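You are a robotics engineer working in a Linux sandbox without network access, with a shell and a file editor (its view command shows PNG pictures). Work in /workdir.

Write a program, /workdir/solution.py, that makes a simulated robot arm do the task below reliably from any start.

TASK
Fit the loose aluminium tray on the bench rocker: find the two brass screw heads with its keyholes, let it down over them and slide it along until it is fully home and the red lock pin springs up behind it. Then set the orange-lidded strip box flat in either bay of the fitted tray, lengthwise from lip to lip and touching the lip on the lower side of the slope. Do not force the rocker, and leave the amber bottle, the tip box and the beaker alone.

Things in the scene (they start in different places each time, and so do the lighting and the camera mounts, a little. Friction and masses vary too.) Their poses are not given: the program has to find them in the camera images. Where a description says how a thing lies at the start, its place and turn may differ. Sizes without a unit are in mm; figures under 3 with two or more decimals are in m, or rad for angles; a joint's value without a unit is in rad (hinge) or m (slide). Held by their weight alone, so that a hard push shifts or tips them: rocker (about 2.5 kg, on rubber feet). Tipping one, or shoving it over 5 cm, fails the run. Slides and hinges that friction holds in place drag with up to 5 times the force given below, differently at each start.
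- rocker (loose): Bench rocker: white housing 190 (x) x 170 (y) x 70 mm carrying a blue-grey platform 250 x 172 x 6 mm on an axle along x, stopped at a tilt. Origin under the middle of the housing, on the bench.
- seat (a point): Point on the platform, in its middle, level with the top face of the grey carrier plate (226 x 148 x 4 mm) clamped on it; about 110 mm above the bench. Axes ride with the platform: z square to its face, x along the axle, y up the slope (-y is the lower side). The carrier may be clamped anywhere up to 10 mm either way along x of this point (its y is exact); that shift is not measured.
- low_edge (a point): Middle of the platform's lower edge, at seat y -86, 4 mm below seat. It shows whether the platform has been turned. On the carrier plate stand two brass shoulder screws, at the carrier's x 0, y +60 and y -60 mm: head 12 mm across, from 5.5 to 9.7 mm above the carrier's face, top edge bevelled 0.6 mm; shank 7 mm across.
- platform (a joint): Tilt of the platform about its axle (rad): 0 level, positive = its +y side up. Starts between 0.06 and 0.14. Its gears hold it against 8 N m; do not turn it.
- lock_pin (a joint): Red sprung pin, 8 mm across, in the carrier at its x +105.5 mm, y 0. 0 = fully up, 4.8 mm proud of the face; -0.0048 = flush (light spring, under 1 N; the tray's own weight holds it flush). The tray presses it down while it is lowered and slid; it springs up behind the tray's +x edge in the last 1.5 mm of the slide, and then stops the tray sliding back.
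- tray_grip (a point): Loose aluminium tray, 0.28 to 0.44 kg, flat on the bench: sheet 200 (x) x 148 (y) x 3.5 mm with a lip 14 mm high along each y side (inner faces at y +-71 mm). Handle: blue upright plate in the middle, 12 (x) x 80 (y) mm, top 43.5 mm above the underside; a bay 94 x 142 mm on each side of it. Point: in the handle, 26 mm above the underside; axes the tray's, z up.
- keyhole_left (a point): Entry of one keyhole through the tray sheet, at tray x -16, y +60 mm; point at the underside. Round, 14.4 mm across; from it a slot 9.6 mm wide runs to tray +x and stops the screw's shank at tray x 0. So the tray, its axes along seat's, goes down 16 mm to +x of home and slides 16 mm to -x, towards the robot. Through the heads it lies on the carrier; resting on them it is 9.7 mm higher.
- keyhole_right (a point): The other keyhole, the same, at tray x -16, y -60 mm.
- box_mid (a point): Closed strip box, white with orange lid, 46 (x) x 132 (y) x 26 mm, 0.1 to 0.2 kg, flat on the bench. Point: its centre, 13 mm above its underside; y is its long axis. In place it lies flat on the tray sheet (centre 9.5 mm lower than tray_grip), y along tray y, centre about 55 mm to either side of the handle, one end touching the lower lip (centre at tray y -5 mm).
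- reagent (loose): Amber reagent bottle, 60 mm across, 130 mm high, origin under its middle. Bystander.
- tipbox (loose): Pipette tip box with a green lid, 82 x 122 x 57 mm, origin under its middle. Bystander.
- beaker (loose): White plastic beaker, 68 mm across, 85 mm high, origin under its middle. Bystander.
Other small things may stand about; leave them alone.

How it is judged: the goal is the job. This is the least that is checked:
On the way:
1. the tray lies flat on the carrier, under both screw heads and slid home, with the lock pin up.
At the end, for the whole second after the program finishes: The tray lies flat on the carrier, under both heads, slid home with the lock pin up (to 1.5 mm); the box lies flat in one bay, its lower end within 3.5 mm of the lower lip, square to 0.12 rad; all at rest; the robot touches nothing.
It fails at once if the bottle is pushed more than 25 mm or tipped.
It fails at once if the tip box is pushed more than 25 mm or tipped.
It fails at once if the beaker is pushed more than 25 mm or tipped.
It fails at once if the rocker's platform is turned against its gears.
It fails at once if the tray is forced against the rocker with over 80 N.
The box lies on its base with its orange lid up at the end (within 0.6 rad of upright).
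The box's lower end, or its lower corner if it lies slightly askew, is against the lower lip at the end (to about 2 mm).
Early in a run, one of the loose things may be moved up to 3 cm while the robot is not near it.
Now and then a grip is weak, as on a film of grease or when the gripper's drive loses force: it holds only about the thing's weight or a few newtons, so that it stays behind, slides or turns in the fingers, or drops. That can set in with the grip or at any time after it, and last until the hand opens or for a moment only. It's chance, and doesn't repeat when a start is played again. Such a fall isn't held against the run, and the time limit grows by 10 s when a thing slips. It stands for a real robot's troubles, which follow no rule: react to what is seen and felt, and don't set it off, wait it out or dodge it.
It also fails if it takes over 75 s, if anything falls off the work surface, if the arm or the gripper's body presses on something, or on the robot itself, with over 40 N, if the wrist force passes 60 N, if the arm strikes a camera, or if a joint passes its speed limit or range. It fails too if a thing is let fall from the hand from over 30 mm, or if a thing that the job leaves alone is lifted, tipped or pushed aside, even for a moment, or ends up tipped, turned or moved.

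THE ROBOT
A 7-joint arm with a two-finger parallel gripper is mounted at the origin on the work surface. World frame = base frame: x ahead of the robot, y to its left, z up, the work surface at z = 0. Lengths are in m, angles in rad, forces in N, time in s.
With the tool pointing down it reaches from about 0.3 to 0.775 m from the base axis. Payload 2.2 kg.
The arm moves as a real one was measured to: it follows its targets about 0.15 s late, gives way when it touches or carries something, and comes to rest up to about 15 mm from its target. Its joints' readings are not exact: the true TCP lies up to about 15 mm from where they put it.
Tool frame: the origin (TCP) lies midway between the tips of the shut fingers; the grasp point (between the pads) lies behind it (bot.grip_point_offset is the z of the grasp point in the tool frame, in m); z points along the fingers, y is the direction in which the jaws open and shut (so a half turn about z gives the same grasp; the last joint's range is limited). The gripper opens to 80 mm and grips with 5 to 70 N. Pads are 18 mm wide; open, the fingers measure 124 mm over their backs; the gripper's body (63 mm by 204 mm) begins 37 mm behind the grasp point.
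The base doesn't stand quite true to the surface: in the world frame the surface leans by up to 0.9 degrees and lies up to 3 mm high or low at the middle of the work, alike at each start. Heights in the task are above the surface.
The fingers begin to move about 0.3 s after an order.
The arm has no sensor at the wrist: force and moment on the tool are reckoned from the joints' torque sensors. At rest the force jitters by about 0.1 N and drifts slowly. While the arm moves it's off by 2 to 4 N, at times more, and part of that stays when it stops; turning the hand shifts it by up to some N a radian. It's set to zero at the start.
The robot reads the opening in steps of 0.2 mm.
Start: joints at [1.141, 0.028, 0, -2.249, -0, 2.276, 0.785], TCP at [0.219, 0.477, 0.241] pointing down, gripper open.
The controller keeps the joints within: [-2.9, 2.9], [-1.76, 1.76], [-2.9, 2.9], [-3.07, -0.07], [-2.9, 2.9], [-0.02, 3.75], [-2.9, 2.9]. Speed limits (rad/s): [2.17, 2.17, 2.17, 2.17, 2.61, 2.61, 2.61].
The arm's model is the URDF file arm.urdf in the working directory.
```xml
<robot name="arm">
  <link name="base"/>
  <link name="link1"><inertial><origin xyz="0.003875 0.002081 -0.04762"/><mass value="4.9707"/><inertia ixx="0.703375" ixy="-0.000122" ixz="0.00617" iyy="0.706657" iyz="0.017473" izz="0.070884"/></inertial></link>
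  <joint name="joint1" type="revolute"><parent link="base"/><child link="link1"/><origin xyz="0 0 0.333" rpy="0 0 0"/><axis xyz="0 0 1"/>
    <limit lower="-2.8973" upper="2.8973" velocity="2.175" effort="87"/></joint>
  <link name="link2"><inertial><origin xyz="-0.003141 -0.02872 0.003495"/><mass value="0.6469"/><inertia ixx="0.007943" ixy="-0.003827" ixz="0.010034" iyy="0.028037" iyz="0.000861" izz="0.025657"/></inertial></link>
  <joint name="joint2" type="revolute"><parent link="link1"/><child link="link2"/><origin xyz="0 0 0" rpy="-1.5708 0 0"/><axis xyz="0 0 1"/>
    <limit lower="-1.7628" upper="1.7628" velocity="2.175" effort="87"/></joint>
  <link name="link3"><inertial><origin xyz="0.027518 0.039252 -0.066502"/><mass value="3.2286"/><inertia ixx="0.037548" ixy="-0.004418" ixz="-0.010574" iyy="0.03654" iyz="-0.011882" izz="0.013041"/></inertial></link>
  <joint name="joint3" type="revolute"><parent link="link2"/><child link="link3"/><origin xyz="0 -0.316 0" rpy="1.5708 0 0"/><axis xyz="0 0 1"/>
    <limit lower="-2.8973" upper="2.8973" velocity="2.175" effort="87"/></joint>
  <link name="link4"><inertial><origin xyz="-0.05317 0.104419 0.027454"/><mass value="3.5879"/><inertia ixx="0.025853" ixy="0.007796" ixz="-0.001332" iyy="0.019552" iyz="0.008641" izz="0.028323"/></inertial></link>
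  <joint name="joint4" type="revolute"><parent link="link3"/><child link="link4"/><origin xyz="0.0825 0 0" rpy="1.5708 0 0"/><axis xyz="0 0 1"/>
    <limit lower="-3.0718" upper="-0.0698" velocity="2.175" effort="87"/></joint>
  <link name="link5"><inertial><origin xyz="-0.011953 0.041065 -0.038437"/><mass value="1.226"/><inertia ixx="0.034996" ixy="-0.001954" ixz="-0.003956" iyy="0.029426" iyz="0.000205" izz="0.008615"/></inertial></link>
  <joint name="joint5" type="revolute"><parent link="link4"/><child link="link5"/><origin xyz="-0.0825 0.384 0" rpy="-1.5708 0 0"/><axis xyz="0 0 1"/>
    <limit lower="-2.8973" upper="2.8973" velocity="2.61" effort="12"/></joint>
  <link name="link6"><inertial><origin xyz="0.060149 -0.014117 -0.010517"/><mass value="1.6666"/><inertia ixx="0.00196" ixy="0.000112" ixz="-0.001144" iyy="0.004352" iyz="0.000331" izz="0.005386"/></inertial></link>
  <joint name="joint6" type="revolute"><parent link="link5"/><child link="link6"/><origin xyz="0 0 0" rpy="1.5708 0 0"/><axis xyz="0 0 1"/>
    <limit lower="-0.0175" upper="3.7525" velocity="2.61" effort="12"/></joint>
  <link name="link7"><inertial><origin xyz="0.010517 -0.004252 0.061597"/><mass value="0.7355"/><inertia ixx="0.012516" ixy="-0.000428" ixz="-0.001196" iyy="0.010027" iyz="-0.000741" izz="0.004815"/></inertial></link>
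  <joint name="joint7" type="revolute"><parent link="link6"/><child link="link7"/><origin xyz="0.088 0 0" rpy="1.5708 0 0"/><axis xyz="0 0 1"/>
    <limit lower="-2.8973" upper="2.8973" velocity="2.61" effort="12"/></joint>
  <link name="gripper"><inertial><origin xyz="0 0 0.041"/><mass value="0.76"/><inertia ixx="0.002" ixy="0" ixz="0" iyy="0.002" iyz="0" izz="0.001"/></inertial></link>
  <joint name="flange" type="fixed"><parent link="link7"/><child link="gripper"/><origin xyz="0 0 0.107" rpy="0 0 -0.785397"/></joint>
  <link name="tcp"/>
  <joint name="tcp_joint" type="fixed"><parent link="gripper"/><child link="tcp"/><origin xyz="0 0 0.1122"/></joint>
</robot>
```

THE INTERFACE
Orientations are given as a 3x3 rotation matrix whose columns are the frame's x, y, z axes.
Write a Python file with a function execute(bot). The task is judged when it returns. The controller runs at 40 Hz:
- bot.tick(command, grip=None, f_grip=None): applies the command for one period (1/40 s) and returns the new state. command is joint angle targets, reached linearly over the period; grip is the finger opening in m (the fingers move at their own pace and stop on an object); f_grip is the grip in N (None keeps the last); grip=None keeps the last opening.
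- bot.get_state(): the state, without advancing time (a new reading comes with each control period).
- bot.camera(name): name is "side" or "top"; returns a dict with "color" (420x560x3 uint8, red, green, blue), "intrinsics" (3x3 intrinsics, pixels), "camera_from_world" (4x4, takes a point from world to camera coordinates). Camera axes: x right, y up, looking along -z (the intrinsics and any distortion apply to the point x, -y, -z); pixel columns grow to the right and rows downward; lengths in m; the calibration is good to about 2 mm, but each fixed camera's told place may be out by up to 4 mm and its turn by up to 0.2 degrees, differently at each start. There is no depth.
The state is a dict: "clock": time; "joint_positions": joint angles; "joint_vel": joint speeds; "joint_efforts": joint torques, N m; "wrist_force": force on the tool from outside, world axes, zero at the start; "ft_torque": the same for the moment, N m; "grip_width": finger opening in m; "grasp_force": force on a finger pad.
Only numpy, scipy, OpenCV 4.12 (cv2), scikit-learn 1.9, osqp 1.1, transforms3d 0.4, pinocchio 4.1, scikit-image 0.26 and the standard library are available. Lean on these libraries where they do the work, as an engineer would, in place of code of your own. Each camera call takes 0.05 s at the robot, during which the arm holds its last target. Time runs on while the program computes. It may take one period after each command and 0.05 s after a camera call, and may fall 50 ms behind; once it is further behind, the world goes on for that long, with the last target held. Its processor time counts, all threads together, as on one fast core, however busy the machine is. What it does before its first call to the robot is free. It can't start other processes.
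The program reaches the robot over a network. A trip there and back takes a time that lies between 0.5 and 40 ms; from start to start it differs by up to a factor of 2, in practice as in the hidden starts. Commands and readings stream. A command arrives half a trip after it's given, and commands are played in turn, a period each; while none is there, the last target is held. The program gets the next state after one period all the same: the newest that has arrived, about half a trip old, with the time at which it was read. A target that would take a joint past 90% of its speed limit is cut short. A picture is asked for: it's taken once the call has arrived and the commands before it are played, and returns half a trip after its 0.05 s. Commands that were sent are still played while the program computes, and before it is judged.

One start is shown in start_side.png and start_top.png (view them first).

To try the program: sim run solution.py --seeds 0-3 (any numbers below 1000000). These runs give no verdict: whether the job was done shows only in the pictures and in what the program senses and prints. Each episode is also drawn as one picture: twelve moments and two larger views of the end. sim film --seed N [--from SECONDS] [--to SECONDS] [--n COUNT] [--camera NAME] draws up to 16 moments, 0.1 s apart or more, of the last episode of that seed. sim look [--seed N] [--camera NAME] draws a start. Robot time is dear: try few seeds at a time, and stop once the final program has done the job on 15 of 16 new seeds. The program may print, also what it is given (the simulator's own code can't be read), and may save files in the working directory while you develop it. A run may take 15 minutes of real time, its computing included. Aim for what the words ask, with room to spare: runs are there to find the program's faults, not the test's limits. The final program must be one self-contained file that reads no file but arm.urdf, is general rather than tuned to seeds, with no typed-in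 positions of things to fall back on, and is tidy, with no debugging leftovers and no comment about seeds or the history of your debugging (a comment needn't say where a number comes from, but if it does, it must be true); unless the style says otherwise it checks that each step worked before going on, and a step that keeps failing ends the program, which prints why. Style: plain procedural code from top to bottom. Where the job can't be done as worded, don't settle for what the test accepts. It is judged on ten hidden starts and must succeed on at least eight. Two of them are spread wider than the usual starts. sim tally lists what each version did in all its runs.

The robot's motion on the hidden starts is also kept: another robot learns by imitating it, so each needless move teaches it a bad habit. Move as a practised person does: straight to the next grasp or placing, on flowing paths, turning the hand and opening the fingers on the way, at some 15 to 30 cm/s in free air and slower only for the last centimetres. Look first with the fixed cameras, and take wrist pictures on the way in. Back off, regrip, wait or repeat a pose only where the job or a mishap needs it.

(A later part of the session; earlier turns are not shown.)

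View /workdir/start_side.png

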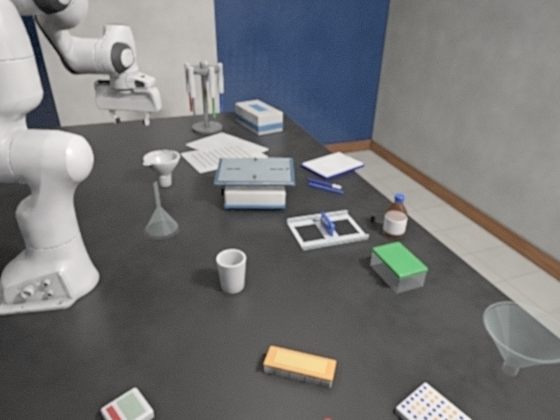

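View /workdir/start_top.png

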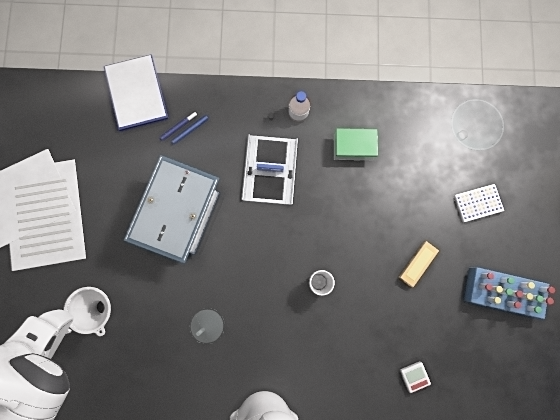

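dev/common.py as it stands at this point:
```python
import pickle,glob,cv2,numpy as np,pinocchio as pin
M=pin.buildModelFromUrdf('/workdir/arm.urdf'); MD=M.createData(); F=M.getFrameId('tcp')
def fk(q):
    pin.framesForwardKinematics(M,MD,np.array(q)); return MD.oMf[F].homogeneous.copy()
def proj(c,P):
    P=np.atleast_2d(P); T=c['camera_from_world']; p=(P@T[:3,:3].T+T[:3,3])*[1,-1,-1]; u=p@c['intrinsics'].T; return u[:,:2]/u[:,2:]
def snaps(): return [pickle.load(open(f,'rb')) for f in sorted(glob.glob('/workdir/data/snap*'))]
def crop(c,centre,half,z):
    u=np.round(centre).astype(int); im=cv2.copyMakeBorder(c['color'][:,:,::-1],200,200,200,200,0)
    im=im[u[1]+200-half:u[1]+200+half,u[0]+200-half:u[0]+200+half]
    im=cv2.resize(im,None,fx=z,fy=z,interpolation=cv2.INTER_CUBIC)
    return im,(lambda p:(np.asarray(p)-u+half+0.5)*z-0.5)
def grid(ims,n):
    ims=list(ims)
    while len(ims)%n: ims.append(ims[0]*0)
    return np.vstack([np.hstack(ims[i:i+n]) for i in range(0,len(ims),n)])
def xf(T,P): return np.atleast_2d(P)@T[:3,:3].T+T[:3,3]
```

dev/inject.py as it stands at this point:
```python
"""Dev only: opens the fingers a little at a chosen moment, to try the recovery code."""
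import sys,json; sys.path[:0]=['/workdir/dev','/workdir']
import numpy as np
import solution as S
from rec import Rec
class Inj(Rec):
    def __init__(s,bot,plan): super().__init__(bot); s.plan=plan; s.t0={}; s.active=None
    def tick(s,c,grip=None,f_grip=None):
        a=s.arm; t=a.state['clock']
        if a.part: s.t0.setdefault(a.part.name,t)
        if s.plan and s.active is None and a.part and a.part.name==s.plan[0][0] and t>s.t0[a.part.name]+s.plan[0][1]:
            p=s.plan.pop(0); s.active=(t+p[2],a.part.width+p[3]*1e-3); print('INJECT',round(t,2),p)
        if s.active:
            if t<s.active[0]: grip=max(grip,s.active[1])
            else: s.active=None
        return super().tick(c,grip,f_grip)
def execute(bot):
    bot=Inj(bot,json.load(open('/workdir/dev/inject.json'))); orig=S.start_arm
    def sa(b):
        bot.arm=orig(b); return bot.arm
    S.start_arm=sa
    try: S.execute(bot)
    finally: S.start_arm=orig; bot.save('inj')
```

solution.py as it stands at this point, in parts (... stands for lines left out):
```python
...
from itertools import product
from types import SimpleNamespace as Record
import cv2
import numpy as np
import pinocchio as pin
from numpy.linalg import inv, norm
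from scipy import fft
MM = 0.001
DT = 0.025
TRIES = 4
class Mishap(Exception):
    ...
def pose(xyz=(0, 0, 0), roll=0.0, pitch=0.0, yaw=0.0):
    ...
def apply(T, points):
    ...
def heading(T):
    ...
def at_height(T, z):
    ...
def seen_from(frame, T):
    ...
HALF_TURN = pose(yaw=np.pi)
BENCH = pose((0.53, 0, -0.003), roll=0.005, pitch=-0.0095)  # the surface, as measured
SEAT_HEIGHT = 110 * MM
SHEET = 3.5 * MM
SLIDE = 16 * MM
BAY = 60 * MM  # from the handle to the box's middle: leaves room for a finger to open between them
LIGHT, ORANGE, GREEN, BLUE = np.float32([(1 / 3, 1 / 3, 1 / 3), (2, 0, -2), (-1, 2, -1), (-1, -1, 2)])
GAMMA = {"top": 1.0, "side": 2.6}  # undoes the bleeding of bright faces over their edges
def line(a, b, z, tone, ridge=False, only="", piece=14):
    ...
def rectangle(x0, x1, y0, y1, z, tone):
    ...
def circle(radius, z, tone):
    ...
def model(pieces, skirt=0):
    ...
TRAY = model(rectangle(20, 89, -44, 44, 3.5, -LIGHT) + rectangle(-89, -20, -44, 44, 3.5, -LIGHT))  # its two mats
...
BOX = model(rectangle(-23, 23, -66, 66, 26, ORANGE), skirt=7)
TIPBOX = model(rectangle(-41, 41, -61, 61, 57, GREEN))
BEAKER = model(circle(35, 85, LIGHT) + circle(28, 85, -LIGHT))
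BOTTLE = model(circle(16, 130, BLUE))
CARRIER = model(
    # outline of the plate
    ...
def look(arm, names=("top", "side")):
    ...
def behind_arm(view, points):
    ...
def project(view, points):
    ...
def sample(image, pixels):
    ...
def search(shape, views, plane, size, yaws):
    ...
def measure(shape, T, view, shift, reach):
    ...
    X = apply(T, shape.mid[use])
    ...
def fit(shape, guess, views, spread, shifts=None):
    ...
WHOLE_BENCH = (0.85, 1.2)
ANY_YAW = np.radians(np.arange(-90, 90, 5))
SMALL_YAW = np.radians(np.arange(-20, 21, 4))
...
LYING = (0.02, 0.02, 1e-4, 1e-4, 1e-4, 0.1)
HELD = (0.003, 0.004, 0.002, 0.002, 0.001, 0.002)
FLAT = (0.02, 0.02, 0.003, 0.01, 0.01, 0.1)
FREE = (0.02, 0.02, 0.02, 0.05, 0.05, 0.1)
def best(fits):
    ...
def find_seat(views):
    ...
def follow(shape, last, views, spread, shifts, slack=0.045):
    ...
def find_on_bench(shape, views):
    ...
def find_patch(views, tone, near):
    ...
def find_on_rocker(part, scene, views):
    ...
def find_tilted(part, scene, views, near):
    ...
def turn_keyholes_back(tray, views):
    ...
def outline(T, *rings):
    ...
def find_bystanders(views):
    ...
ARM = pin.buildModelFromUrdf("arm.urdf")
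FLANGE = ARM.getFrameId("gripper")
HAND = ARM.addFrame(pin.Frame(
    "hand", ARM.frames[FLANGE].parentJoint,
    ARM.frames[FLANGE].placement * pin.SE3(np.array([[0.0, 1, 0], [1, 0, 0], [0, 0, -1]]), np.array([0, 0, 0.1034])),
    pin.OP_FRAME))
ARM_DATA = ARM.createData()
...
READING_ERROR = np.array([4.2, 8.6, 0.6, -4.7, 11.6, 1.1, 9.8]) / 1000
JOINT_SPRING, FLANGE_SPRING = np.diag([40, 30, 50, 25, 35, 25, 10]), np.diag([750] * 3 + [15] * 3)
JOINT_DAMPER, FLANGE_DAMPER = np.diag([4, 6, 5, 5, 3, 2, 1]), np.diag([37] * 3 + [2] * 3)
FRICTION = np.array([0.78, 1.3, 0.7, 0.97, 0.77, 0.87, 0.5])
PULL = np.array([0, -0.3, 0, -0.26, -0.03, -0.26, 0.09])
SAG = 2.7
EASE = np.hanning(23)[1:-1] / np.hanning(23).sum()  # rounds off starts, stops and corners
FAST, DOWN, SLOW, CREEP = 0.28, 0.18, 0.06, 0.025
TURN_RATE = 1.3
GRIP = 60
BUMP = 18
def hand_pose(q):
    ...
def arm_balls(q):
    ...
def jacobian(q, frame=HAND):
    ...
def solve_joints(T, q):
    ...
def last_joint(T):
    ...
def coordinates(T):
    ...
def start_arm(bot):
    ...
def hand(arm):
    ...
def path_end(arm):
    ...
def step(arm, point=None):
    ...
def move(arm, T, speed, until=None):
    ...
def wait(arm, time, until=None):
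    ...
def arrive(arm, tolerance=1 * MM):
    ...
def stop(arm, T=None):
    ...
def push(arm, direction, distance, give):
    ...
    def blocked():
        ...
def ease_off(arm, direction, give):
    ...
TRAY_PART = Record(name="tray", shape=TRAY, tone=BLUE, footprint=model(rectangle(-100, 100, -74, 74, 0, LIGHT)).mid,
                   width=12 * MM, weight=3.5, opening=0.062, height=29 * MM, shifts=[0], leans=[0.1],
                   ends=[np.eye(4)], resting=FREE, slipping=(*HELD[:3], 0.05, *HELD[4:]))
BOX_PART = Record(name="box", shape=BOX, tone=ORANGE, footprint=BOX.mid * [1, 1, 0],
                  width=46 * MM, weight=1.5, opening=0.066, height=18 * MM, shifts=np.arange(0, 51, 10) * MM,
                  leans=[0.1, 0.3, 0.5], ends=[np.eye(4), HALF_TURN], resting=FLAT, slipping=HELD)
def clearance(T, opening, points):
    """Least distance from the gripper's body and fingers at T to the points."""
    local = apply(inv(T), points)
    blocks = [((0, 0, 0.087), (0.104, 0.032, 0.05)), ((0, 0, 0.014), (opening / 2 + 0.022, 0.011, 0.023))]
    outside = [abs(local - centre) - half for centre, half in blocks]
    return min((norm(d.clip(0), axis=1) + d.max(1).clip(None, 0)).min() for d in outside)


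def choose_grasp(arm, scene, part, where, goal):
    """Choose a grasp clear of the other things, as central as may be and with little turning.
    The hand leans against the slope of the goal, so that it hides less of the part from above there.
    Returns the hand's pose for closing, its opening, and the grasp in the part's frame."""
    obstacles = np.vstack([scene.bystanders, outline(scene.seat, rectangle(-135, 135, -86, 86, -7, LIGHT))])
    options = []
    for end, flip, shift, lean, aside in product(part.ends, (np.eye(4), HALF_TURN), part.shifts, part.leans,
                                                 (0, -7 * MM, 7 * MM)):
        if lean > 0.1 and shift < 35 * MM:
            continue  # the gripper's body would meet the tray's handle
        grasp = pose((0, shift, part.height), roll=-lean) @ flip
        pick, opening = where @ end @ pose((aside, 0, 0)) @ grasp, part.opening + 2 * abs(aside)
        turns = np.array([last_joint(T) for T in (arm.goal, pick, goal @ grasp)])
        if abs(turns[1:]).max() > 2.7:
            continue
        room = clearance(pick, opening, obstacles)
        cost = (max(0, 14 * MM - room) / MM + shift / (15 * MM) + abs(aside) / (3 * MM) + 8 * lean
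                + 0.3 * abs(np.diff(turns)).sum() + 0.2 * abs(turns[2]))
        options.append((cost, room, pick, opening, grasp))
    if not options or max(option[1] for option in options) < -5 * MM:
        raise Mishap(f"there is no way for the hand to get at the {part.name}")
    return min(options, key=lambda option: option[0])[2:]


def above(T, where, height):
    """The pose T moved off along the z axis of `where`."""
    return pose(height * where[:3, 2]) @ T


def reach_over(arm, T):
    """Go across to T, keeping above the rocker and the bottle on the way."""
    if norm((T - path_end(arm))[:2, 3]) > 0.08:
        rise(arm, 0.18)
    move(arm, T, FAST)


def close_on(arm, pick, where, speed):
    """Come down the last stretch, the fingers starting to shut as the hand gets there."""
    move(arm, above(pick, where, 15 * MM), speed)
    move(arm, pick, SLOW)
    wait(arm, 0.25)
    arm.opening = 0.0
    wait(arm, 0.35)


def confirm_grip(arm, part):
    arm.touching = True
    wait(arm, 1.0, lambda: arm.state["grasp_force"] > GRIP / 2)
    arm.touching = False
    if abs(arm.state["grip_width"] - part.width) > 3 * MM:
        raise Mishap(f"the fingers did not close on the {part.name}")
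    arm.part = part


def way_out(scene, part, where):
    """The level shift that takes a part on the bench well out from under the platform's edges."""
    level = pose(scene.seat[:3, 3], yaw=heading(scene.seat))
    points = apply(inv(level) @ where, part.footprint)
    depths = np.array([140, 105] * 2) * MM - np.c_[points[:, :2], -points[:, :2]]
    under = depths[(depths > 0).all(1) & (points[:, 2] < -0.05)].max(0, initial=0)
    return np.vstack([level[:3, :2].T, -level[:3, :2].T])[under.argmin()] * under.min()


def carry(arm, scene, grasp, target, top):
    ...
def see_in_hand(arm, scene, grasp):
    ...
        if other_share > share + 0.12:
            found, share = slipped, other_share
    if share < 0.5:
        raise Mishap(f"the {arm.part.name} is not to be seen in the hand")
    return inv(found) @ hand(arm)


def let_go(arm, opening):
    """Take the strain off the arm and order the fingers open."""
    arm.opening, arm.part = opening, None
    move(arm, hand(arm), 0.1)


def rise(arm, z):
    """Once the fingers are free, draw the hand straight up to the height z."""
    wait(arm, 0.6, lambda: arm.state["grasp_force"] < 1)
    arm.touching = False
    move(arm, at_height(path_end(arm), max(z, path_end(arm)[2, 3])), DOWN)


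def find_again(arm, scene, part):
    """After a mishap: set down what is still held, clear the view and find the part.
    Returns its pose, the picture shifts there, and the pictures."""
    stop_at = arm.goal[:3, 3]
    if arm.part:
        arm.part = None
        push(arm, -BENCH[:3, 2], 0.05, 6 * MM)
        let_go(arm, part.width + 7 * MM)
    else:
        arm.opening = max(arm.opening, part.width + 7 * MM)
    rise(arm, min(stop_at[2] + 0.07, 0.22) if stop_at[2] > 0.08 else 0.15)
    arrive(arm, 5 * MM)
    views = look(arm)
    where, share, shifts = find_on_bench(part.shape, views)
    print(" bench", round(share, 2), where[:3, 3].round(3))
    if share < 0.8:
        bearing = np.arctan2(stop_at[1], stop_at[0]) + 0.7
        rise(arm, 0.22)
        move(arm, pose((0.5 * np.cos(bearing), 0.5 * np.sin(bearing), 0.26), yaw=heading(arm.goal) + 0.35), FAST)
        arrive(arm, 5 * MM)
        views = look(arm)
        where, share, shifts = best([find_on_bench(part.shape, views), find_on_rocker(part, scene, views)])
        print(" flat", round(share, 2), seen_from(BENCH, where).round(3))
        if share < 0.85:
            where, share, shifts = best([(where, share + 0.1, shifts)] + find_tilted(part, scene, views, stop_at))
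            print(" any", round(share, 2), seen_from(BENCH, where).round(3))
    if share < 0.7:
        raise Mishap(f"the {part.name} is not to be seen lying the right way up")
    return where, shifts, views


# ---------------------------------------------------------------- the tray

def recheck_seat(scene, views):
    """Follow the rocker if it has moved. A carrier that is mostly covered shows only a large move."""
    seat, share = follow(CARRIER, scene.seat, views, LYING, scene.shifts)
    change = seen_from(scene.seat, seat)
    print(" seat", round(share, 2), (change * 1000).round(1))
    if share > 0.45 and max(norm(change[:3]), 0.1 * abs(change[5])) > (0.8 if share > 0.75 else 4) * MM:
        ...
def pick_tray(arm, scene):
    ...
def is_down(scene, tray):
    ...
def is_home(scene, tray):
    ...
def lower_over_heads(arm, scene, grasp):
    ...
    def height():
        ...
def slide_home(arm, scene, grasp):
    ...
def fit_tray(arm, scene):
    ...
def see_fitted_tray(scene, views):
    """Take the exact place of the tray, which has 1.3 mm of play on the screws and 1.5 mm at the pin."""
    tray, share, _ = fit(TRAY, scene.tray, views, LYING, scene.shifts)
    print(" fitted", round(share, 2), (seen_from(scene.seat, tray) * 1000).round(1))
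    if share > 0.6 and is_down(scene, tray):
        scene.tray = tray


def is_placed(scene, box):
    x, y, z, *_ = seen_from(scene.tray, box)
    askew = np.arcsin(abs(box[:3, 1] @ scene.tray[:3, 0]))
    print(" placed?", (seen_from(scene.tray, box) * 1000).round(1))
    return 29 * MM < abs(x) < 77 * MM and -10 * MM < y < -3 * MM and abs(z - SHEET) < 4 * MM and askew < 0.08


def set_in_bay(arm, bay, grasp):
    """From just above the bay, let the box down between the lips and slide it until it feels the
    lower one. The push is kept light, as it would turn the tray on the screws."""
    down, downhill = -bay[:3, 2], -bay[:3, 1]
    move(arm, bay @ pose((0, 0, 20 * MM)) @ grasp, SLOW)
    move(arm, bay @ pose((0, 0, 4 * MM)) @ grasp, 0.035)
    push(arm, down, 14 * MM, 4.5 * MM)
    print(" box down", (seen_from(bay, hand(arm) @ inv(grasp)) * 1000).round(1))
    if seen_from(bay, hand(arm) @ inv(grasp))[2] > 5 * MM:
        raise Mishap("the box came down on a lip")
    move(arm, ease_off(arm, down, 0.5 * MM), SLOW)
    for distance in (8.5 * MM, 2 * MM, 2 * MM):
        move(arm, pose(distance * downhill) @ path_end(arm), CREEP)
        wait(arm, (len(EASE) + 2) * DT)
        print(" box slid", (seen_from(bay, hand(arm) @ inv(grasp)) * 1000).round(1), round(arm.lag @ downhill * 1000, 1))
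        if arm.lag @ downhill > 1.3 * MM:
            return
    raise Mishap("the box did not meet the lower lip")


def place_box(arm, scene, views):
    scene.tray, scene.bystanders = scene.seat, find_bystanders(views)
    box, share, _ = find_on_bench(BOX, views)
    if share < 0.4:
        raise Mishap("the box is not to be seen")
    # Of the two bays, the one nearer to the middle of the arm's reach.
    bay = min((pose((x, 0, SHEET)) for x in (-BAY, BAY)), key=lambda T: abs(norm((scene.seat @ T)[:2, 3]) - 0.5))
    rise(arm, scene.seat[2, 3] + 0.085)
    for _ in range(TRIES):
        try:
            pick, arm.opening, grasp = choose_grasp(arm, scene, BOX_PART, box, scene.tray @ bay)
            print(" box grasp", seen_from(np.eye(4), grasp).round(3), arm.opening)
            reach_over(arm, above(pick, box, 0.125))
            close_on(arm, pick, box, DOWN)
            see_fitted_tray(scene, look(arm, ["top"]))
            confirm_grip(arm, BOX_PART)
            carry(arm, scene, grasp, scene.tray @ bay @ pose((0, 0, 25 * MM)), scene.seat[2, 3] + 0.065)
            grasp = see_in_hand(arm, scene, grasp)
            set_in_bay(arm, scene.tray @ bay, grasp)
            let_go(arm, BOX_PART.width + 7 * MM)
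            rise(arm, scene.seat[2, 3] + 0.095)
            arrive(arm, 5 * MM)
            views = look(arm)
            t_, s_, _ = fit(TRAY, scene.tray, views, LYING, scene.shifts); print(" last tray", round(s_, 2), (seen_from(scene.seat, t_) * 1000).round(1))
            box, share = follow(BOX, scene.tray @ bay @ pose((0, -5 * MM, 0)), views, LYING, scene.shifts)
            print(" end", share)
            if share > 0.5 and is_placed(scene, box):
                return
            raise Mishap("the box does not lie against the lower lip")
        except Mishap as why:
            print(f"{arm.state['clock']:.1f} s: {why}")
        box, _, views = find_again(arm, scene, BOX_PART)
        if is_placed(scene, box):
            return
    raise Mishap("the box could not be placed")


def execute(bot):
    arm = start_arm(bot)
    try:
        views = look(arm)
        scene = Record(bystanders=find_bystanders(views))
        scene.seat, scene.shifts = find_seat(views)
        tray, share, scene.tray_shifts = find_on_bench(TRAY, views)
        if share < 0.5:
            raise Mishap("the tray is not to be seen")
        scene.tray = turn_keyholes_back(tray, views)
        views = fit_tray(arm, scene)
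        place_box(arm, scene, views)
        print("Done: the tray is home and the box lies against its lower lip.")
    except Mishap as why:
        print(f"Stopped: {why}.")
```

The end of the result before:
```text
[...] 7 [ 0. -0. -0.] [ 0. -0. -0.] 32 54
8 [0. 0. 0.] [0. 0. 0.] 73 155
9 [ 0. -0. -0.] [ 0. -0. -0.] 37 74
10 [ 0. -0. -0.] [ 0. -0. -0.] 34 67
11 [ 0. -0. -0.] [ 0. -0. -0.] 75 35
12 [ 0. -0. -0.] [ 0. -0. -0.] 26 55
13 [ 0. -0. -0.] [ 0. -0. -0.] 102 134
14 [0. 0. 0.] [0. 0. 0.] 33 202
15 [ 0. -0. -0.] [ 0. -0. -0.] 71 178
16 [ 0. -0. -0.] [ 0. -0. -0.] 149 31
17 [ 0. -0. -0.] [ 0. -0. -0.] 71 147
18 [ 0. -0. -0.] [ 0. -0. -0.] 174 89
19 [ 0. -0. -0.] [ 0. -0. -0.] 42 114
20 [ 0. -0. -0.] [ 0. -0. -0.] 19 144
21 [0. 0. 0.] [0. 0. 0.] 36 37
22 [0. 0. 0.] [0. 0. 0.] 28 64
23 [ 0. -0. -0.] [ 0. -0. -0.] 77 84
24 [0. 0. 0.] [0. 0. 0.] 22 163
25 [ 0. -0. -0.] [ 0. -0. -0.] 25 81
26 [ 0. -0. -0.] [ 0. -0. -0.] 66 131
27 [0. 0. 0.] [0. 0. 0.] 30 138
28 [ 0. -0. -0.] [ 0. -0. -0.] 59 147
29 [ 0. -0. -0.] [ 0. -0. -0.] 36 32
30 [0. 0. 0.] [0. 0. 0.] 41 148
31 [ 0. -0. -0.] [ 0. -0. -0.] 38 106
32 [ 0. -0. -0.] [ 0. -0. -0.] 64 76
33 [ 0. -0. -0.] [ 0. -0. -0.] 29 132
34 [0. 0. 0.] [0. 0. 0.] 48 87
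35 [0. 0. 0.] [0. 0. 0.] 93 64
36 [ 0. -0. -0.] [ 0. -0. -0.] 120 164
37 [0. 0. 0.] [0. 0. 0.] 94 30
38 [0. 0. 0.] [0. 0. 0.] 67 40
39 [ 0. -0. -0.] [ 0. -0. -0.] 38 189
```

```bash
cd /workdir; python - <<'E'
s=open('dev/inject.py').read()
s=s.replace("and t>s.t0[a.part.name]+s.plan[0][1]:","and (t>s.t0[a.part.name]+s.plan[0][1] if s.plan[0][1]>=0 else TG and TG[-1][0]==a.part.name and np.linalg.norm((TG[-1][1]-a.goal)[:2,3])<-s.plan[0][1]):")
s=s.replace("class Inj","""TG=[]; _carry=S.carry
def carry(arm,scene,grasp,target,top):
    TG.append((arm.part.name,target@grasp)); return _carry(arm,scene,grasp,target,top)
S.carry=carry
class Inj""")
open('dev/inject.py','w').write(s)
E
echo '[["tray",-0.09,0.6,3],["box",-0.08,0.6,3]]' > dev/inject.json
sim run dev/inject.py --seeds 25 | grep -v drawn
echo '[["tray",-0.16,0.6,3],["box",-0.03,0.6,3]]' > dev/inject.json
sim run dev/inject.py --seeds 26 | grep -v drawn
```

```text
seed 25: ran (34.63 s, 0.66 s of it while the program computed)
  peaks (forces smoothed over 0.04 s; joint_speed as a share of its limit): {'wrist_N': 14.62, 'joint_speed': 0.34}
  printed:
     tray 1.0 [ 0.1  0.1  0.  -0.  -0.  -3.1]
     seat 0.87 [-0.1 -0.   0.  -0.  -0.1 -0.8]
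    INJECT 6.99 ['tray', -0.09, 0.6, 3]
    7.8 s: the hand met something unexpected
     bench 0.06 [ 0.548 -0.294 -0.004]
     flat 1.0 [-0.074  0.189  0.116  0.048  0.084 -0.124]
     seat 0.55 [ 0.3 -0.1  0.  -0.  -0.1 -1. ]
     home? [ 43.6 -17.1   6.8 -18.8  85.8 -22.4]
     tray 1.0 [ 0.1 -0.4  0.   0.6 -0.3 -7.1]
     seat 0.42 [  0.5  -4.1   0.3  -0.5  -3.3 -48.9]
     firm 1.0 [-0.3 -0.9  0.4  0.2  0.1 -0.4]
     down [16.  -0.3  1.2 -0.2  0.5  1. ] [-2.2  0.4]
     slid False [-1.2  0.4  1.9  4.7 -6.2  4.2]
     home? [-0.7  0.3  2.2  0.7  0.6  3.1]
     box grasp [ 0.     0.     0.018 -0.1   -0.     0.   ] 0.066
     fitted 1.0 [-0.6  1.  -0.1  0.   0.1  1.3]
    INJECT 28.76 ['box', -0.08, 0.6, 3]
     firm 0.48 [-2.2 -8.8 -0.6  0.1 -0.  -0.1]
     slipped 0.81 [  -0.5  -15.5  -15.4 -149.9    0.    -0. ]
    30.1 s: the box slipped out of the fingers
     bench 0.42 [ 0.535  0.441 -0.001]
     flat 0.94 [-0.056  0.197  0.114  0.06  -0.002 -0.071]
     placed? [61.3 -8.   4.6 -2.8  3.  32.8]
    Done: the tray is home and the box lies against its lower lip.
    log data/inj_2c6c9a.pkl
1 run
seed 26: ran (12.77 s, 0.48 s of it while the program computed)
  peaks (forces smoothed over 0.04 s; joint_speed as a share of its limit): {'wrist_N': 5.66, 'joint_speed': 0.29}
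  printed:
     tray 1.0 [-26.5  -7.3   0.1   0.    0.    0.4]
     seat 0.97 [-0.2  0.  -0.  -0.  -0.1 -0.5]
    INJECT 6.95 ['tray', -0.16, 0.6, 3]
    8.0 s: the tray slipped out of the fingers
     bench 0.41 [0.641 0.523 0.001]
     flat 0.43 [0.111 0.523 0.    0.    0.    0.197]
     any 0.53 [0.111 0.523 0.    0.    0.    0.197]
    Stopped: the tray is not to be seen lying the right way up.
    log data/inj_0e9434.pkl
1 run
```

```bash
cd /workdir/dev; python - <<'E'
from common import *
ims=[]
for k in ('2c6c9a','0e9434'):
    L,P,N=pickle.load(open(f'/workdir/data/inj_{k}.pkl','rb'))
    ims+= [crop(P[i],proj(P[i],[0.5,0.15,0.08])[0],120,3)[0] for i in (-2,-1)]
cv2.imwrite('/tmp/a.png',grid(ims,2))
E
```

View /tmp/a.png

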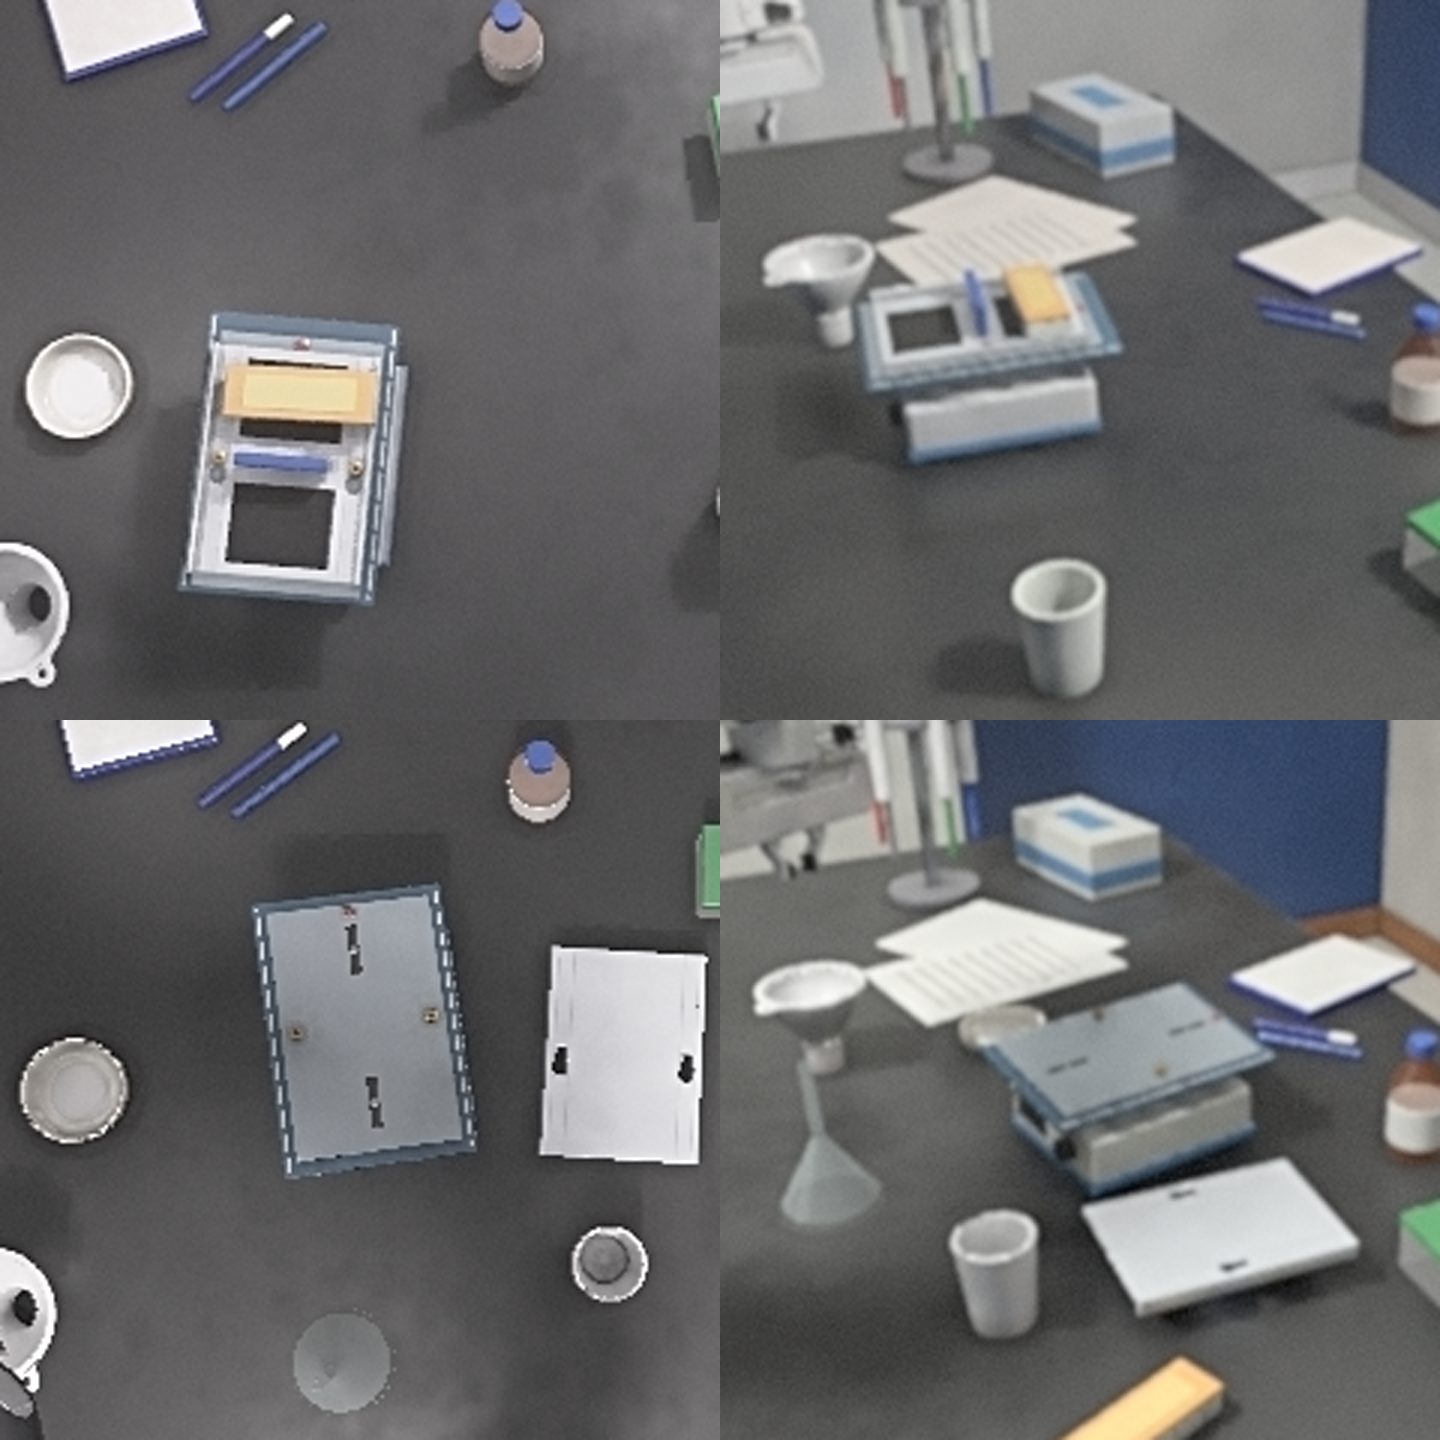

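```bash
cd /workdir; python - <<'E'
s=open('solution.py').read()
def rep(a,b,n=1):
    global s
    assert s.count(a)>=1,a
    s=s.replace(a,b)
def between(a,b,new):
    global s
    i=s.index(a); j=s.index(b) if b else len(s); s=s[:i]+new+s[j:]

between("def choose_grasp","def above",'''def choose_grasp(arm, scene, part, where, goal):
    """Choose a grasp clear of the other things, as central as may be and with little turning.
    The hand leans against the slope of the goal, so that it hides less of the part from above there.
    Returns the hand's pose for closing, its opening, and the grasp in the part's frame."""
    obstacles = np.vstack([scene.obstacles, outline(scene.seat, rectangle(-135, 135, -86, 86, -7, LIGHT))])
    jaws = np.array([(0, 0), (0, -12), (-7, 14), (7, 14)]) * MM  # set aside, and opened further, by so much
    options = []
    for end, flip, shift, lean, (aside, wider) in product(part.ends, (np.eye(4), HALF_TURN), part.shifts,
                                                          part.leans, jaws):
        if lean > 0.1 and shift < 35 * MM:
            continue  # the gripper's body would meet the tray's handle
        grasp = pose((0, shift, part.height), roll=-lean) @ flip
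        pick, opening = where @ end @ pose((aside, 0, 0)) @ grasp, part.opening + wider
        turns = np.array([last_joint(T) for T in (arm.goal, pick, goal @ grasp)])
        room = clearance(pick, opening, obstacles)
        if abs(turns[1:]).max() < 2.7 and room > -5 * MM:
            cost = (max(0, 14 * MM - room) / MM + shift / (15 * MM) + abs(aside) / (3 * MM) + 5 * (wider < 0)
                    + 8 * lean + 0.3 * abs(np.diff(turns)).sum() + 0.2 * abs(turns[2]))
            options.append((cost, pick, opening, grasp))
    if not options:
        raise Mishap(f"there is no way for the hand to get at the {part.name}")
    return min(options, key=lambda option: option[0])[1:]


''')
between("def reach_over","def close_on",'''def rise(arm, z):
    move(arm, at_height(path_end(arm), max(z, path_end(arm)[2, 3])), DOWN)


def reach_over(arm, T):
    """Go across to T, keeping above the rocker and the bottle on the way."""
    if norm((T - path_end(arm))[:2, 3]) > 0.08:
        rise(arm, 0.18)
    move(arm, T, FAST)


''')
between("def confirm_grip","def way_out",'''def confirm_grip(arm, part):
    arm.touching = True
    firm = wait(arm, 1.0, lambda: arm.state["grasp_force"] > GRIP / 2)
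    arm.touching = False
    if not firm or abs(arm.state["grip_width"] - part.width) > 3 * MM:
        raise Mishap(f"the fingers did not close firmly on the {part.name}")
    arm.part = part


''')
between("def let_go","# ---------------------------------------------------------------- the tray",'''def let_go(arm, opening):
    """Take the strain off the arm and order the fingers open."""
    arm.opening, arm.part = opening, None
    move(arm, hand(arm), 0.1)


def withdraw(arm, z):
    """Once the fingers are on their way open, draw the hand straight up to the height z."""
    free = min(arm.opening - 1 * MM, arm.state["grip_width"] + 0.3 * MM)
    wait(arm, 0.6, lambda: arm.state["grip_width"] > free)
    arm.touching = False
    rise(arm, z)


def find_again(arm, scene, part):
    """After a mishap: set down what is still held, clear the view and find the part.
    Returns its pose, the picture shifts there, and the pictures."""
    spot = arm.goal[:3, 3]
    if arm.part:
        arm.part = None
        push(arm, -BENCH[:3, 2], spot[2], 6 * MM)
        let_go(arm, part.width + 7 * MM)
    else:
        arm.opening = max(arm.opening, part.width + 7 * MM)
    withdraw(arm, np.clip(spot[2] + 0.07, 0.15, 0.22))
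    arrive(arm, 5 * MM)
    views = look(arm)
    where, share, shifts = find_on_bench(part.shape, views)
    print(" bench", round(share, 2), where[:3, 3].round(3))
    if share < 0.8:
        bearing = np.arctan2(spot[1], spot[0]) + 0.7
        rise(arm, 0.22)
        move(arm, pose((0.5 * np.cos(bearing), 0.5 * np.sin(bearing), 0.26), yaw=heading(arm.goal) + 0.35), FAST)
        arrive(arm, 5 * MM)
        views = look(arm)
        where, share, shifts = best([find_on_bench(part.shape, views), find_on_rocker(part, scene, views)])
        print(" flat", round(share, 2), seen_from(BENCH, where).round(3))
        if share < 0.85:  # a tilted pose has to fit clearly better than the flat one
            tilted = [found for found in find_tilted(part, scene, views, spot) if found[1] > share + 0.1]
            where, share, shifts = best([(where, share, shifts)] + tilted)
            print(" any", round(share, 2), seen_from(BENCH, where).round(3))
    if share < 0.65:
        raise Mishap(f"the {part.name} is not to be seen lying the right way up")
    return where, shifts, views


''')
between("def is_placed","def set_in_bay",'''def is_placed(scene, box, gap):
    """Does the box lie flat and square in a bay, at most `gap` from the lower lip?"""
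    x, y, z, *_ = seen_from(scene.tray, box)
    askew = np.arcsin(abs(box[:3, 1] @ scene.tray[:3, 0]))
    print(" placed?", (seen_from(scene.tray, box) * 1000).round(1))
    return 29 * MM < abs(x) < 77 * MM and -5 * MM < y + 5 * MM < gap and abs(z - SHEET) < 4 * MM and askew < 0.08


''')
between("def place_box",None,'''def place_box(arm, scene, views):
    """Starts with the fingers opening on the tray's handle, and `views` taken there."""
    handle = outline(scene.seat, *(rectangle(-6, 6, -40, 40, z, BLUE) for z in (25, 43.5)))
    scene.tray, scene.obstacles = scene.seat, np.vstack([find_bystanders(views), handle])
    box, share, _ = find_on_bench(BOX, views)
    withdraw(arm, scene.seat[2, 3] + 0.085)
    if share < 0.4:
        box = find_again(arm, scene, BOX_PART)[0]
    # Of the two bays, the one nearer to the middle of the arm's reach.
    bay = min((pose((x, 0, SHEET)) for x in (-BAY, BAY)), key=lambda T: abs(norm((scene.seat @ T)[:2, 3]) - 0.5))
    for _ in range(TRIES):
        try:
            pick, arm.opening, grasp = choose_grasp(arm, scene, BOX_PART, box, scene.tray @ bay)
            print(" box grasp", seen_from(np.eye(4), grasp).round(3), arm.opening)
            reach_over(arm, above(pick, box, 0.125))
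            close_on(arm, pick, box, DOWN)
            see_fitted_tray(scene, look(arm, ["top"]))
            confirm_grip(arm, BOX_PART)
            carry(arm, scene, grasp, scene.tray @ bay @ pose((0, 0, 25 * MM)), scene.seat[2, 3] + 0.065)
            grasp = see_in_hand(arm, scene, grasp)
            set_in_bay(arm, scene.tray @ bay, grasp)
            let_go(arm, BOX_PART.width + 7 * MM)
            withdraw(arm, scene.seat[2, 3] + 0.095)
            arrive(arm, 5 * MM)
            views = look(arm)
            t_, s_, _ = fit(TRAY, scene.tray, views, LYING, scene.shifts); print(" last tray", round(s_, 2), (seen_from(scene.seat, t_) * 1000).round(1))
            box, share = follow(BOX, scene.tray @ bay @ pose((0, -5 * MM, 0)), views, LYING, scene.shifts)
            print(" end", share)
            if share > 0.5 and is_placed(scene, box, 2 * MM):
                return
            raise Mishap("the box does not lie against the lower lip")
        except Mishap as why:
            print(f"{arm.state['clock']:.1f} s: {why}")
        box, _, views = find_again(arm, scene, BOX_PART)
        see_fitted_tray(scene, views)
        if is_placed(scene, box, 1 * MM):
            return
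    raise Mishap("the box could not be placed")


def execute(bot):
    arm = start_arm(bot)
    try:
        views = look(arm)
        scene = Record(obstacles=find_bystanders(views))
        scene.seat, scene.shifts = find_seat(views)
        tray, share, scene.tray_shifts = find_on_bench(TRAY, views)
        if share < 0.5:
            raise Mishap("the tray is not to be seen")
        scene.tray = turn_keyholes_back(tray, views)
        views = fit_tray(arm, scene)
        place_box(arm, scene, views)
        print("Done: the tray is home and the box lies against its lower lip.")
    except Mishap as why:
        print(f"Stopped: {why}.")
''')
open('solution.py','w').write(s)
s=open('dev/inject.py').read()
s=s.replace("class Inj","""_sib=S.set_in_bay
def sib(arm,bay,grasp):
    p=arm.bot.plan
    if p and p[0][0]=='bay': p[0][0]='box'; p[0][1]+=arm.state['clock']-arm.bot.t0['box']
    return _sib(arm,bay,grasp)
S.set_in_bay=sib
class Inj""")
open('dev/inject.py','w').write(s)
E
echo '[["tray",0.0,0.9,3],["bay",0.7,2.5,3]]' > dev/inject.json
sim run dev/inject.py --seeds 27 | grep -v drawn
```

```text
seed 27: ran (45.07 s, 0.43 s of it while the program computed)
  peaks (forces smoothed over 0.04 s; joint_speed as a share of its limit): {'wrist_N': 6.93, 'joint_speed': 0.42}
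  printed:
     tray 0.96 [-0.1  0.1 -0.  -0.   0.  -2.5]
     seat 0.99 [ 0.1 -0.  -0.   0.   0.   0.3]
    INJECT 5.34 ['tray', 0.0, 0.9, 3]
    6.7 s: the tray slipped out of the fingers
     bench 0.98 [ 0.487 -0.2   -0.004]
     seat 0.98 [-0.1  0.  -0.  -0.  -0.  -0.3]
     home? [ -69.1 -320.4  -66.3 -134.9   40.5  575.8]
     tray 0.96 [-0.   0.1 -0.  -0.   0.  -1.2]
     seat 1.0 [ 0.1 -0.  -0.   0.   0.1  0.4]
     firm 0.96 [-0.3 -1.  -1.  -0.8  0.  -0.3]
     down [15.9 -0.5  7.7 -1.   0.2  0.2] [-2.4 -1.6]
     firm 0.96 [ 0.3  0.7 -0.3 -0.8  0.1 -0.3]
     seen [16.2  0.2  7.3 -1.8  0.3 -0. ]
     down [13.9 -1.7  7.6 -1.3  2.1 -0.5] [0.4 0.4]
     firm 0.96 [ 0.   0.1 -0.2 -0.8  0.  -0.2]
     seen [13.9 -1.6  7.4 -2.1  2.3 -0.7]
     down [15.1  1.9 -2.  -0.7  2.2  2.5] [-1.8  0.6]
     slid False [-1.4  2.3 -1.5  1.7 -9.1  5.1]
     home? [ -1.8   0.1  -0.3 -12.9  -3.7  -1. ]
     box grasp [ 0.     0.     0.018 -0.1   -0.     0.   ] 0.066
     fitted 1.0 [-0.7 -1.4  0.2  0.   0.   0.2]
     firm 1.0 [-0.  -4.1  1.1 -0.1  0.   0.1]
    INJECT 29.71 ['box', 4.466599999999997, 2.5, 3]
     box down [ 0.2  0.9 -1.2  2.  -2.1  1.4]
     box slid [ 0.7 -7.1 -0.4  1.9 -4.2 -0.3] 1.4
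     last tray 0.82 [-2.2 -3.1  0.5  0.2  2.7 18.8]
     end 1.0
     placed? [-59.2   2.4   2.4   0.1   1.2   7.9]
    32.7 s: the box does not lie against the lower lip
     bench 0.22 [ 0.605  0.288 -0.001]
     flat 1.0 [ 0.008  0.101  0.116  0.137 -0.011 -0.135]
     fitted 0.85 [-1.  -1.4  0.2  0.   0.3  2.3]
     placed? [-59.6  -0.4   5.6  -2.   -0.9   3.6]
     box grasp [ 0.     0.05   0.018 -0.1   -0.     0.   ] 0.066
     fitted 0.91 [-0.2 -1.6  0.2 -0.  -0.6 -4.2]
     firm 1.0 [-0.2 -0.4 -1.  -0.1 -0.  -0. ]
     box down [ 0.1 -0.2  1.2 -0.4 -0.1  0.6]
     box slid [ 0.7 -6.6  1.6  0.9 -0.9  0.7] 1.9
     last tray 0.85 [-1.  -2.2  0.3  0.1  0.9  5.9]
     end 1.0
     placed? [-58.5  -5.7   3.6   0.1   1.2   8.5]
    Done: the tray is home and the box lies against its lower lip.
    log data/inj_a7bea7.pkl
1 run
```

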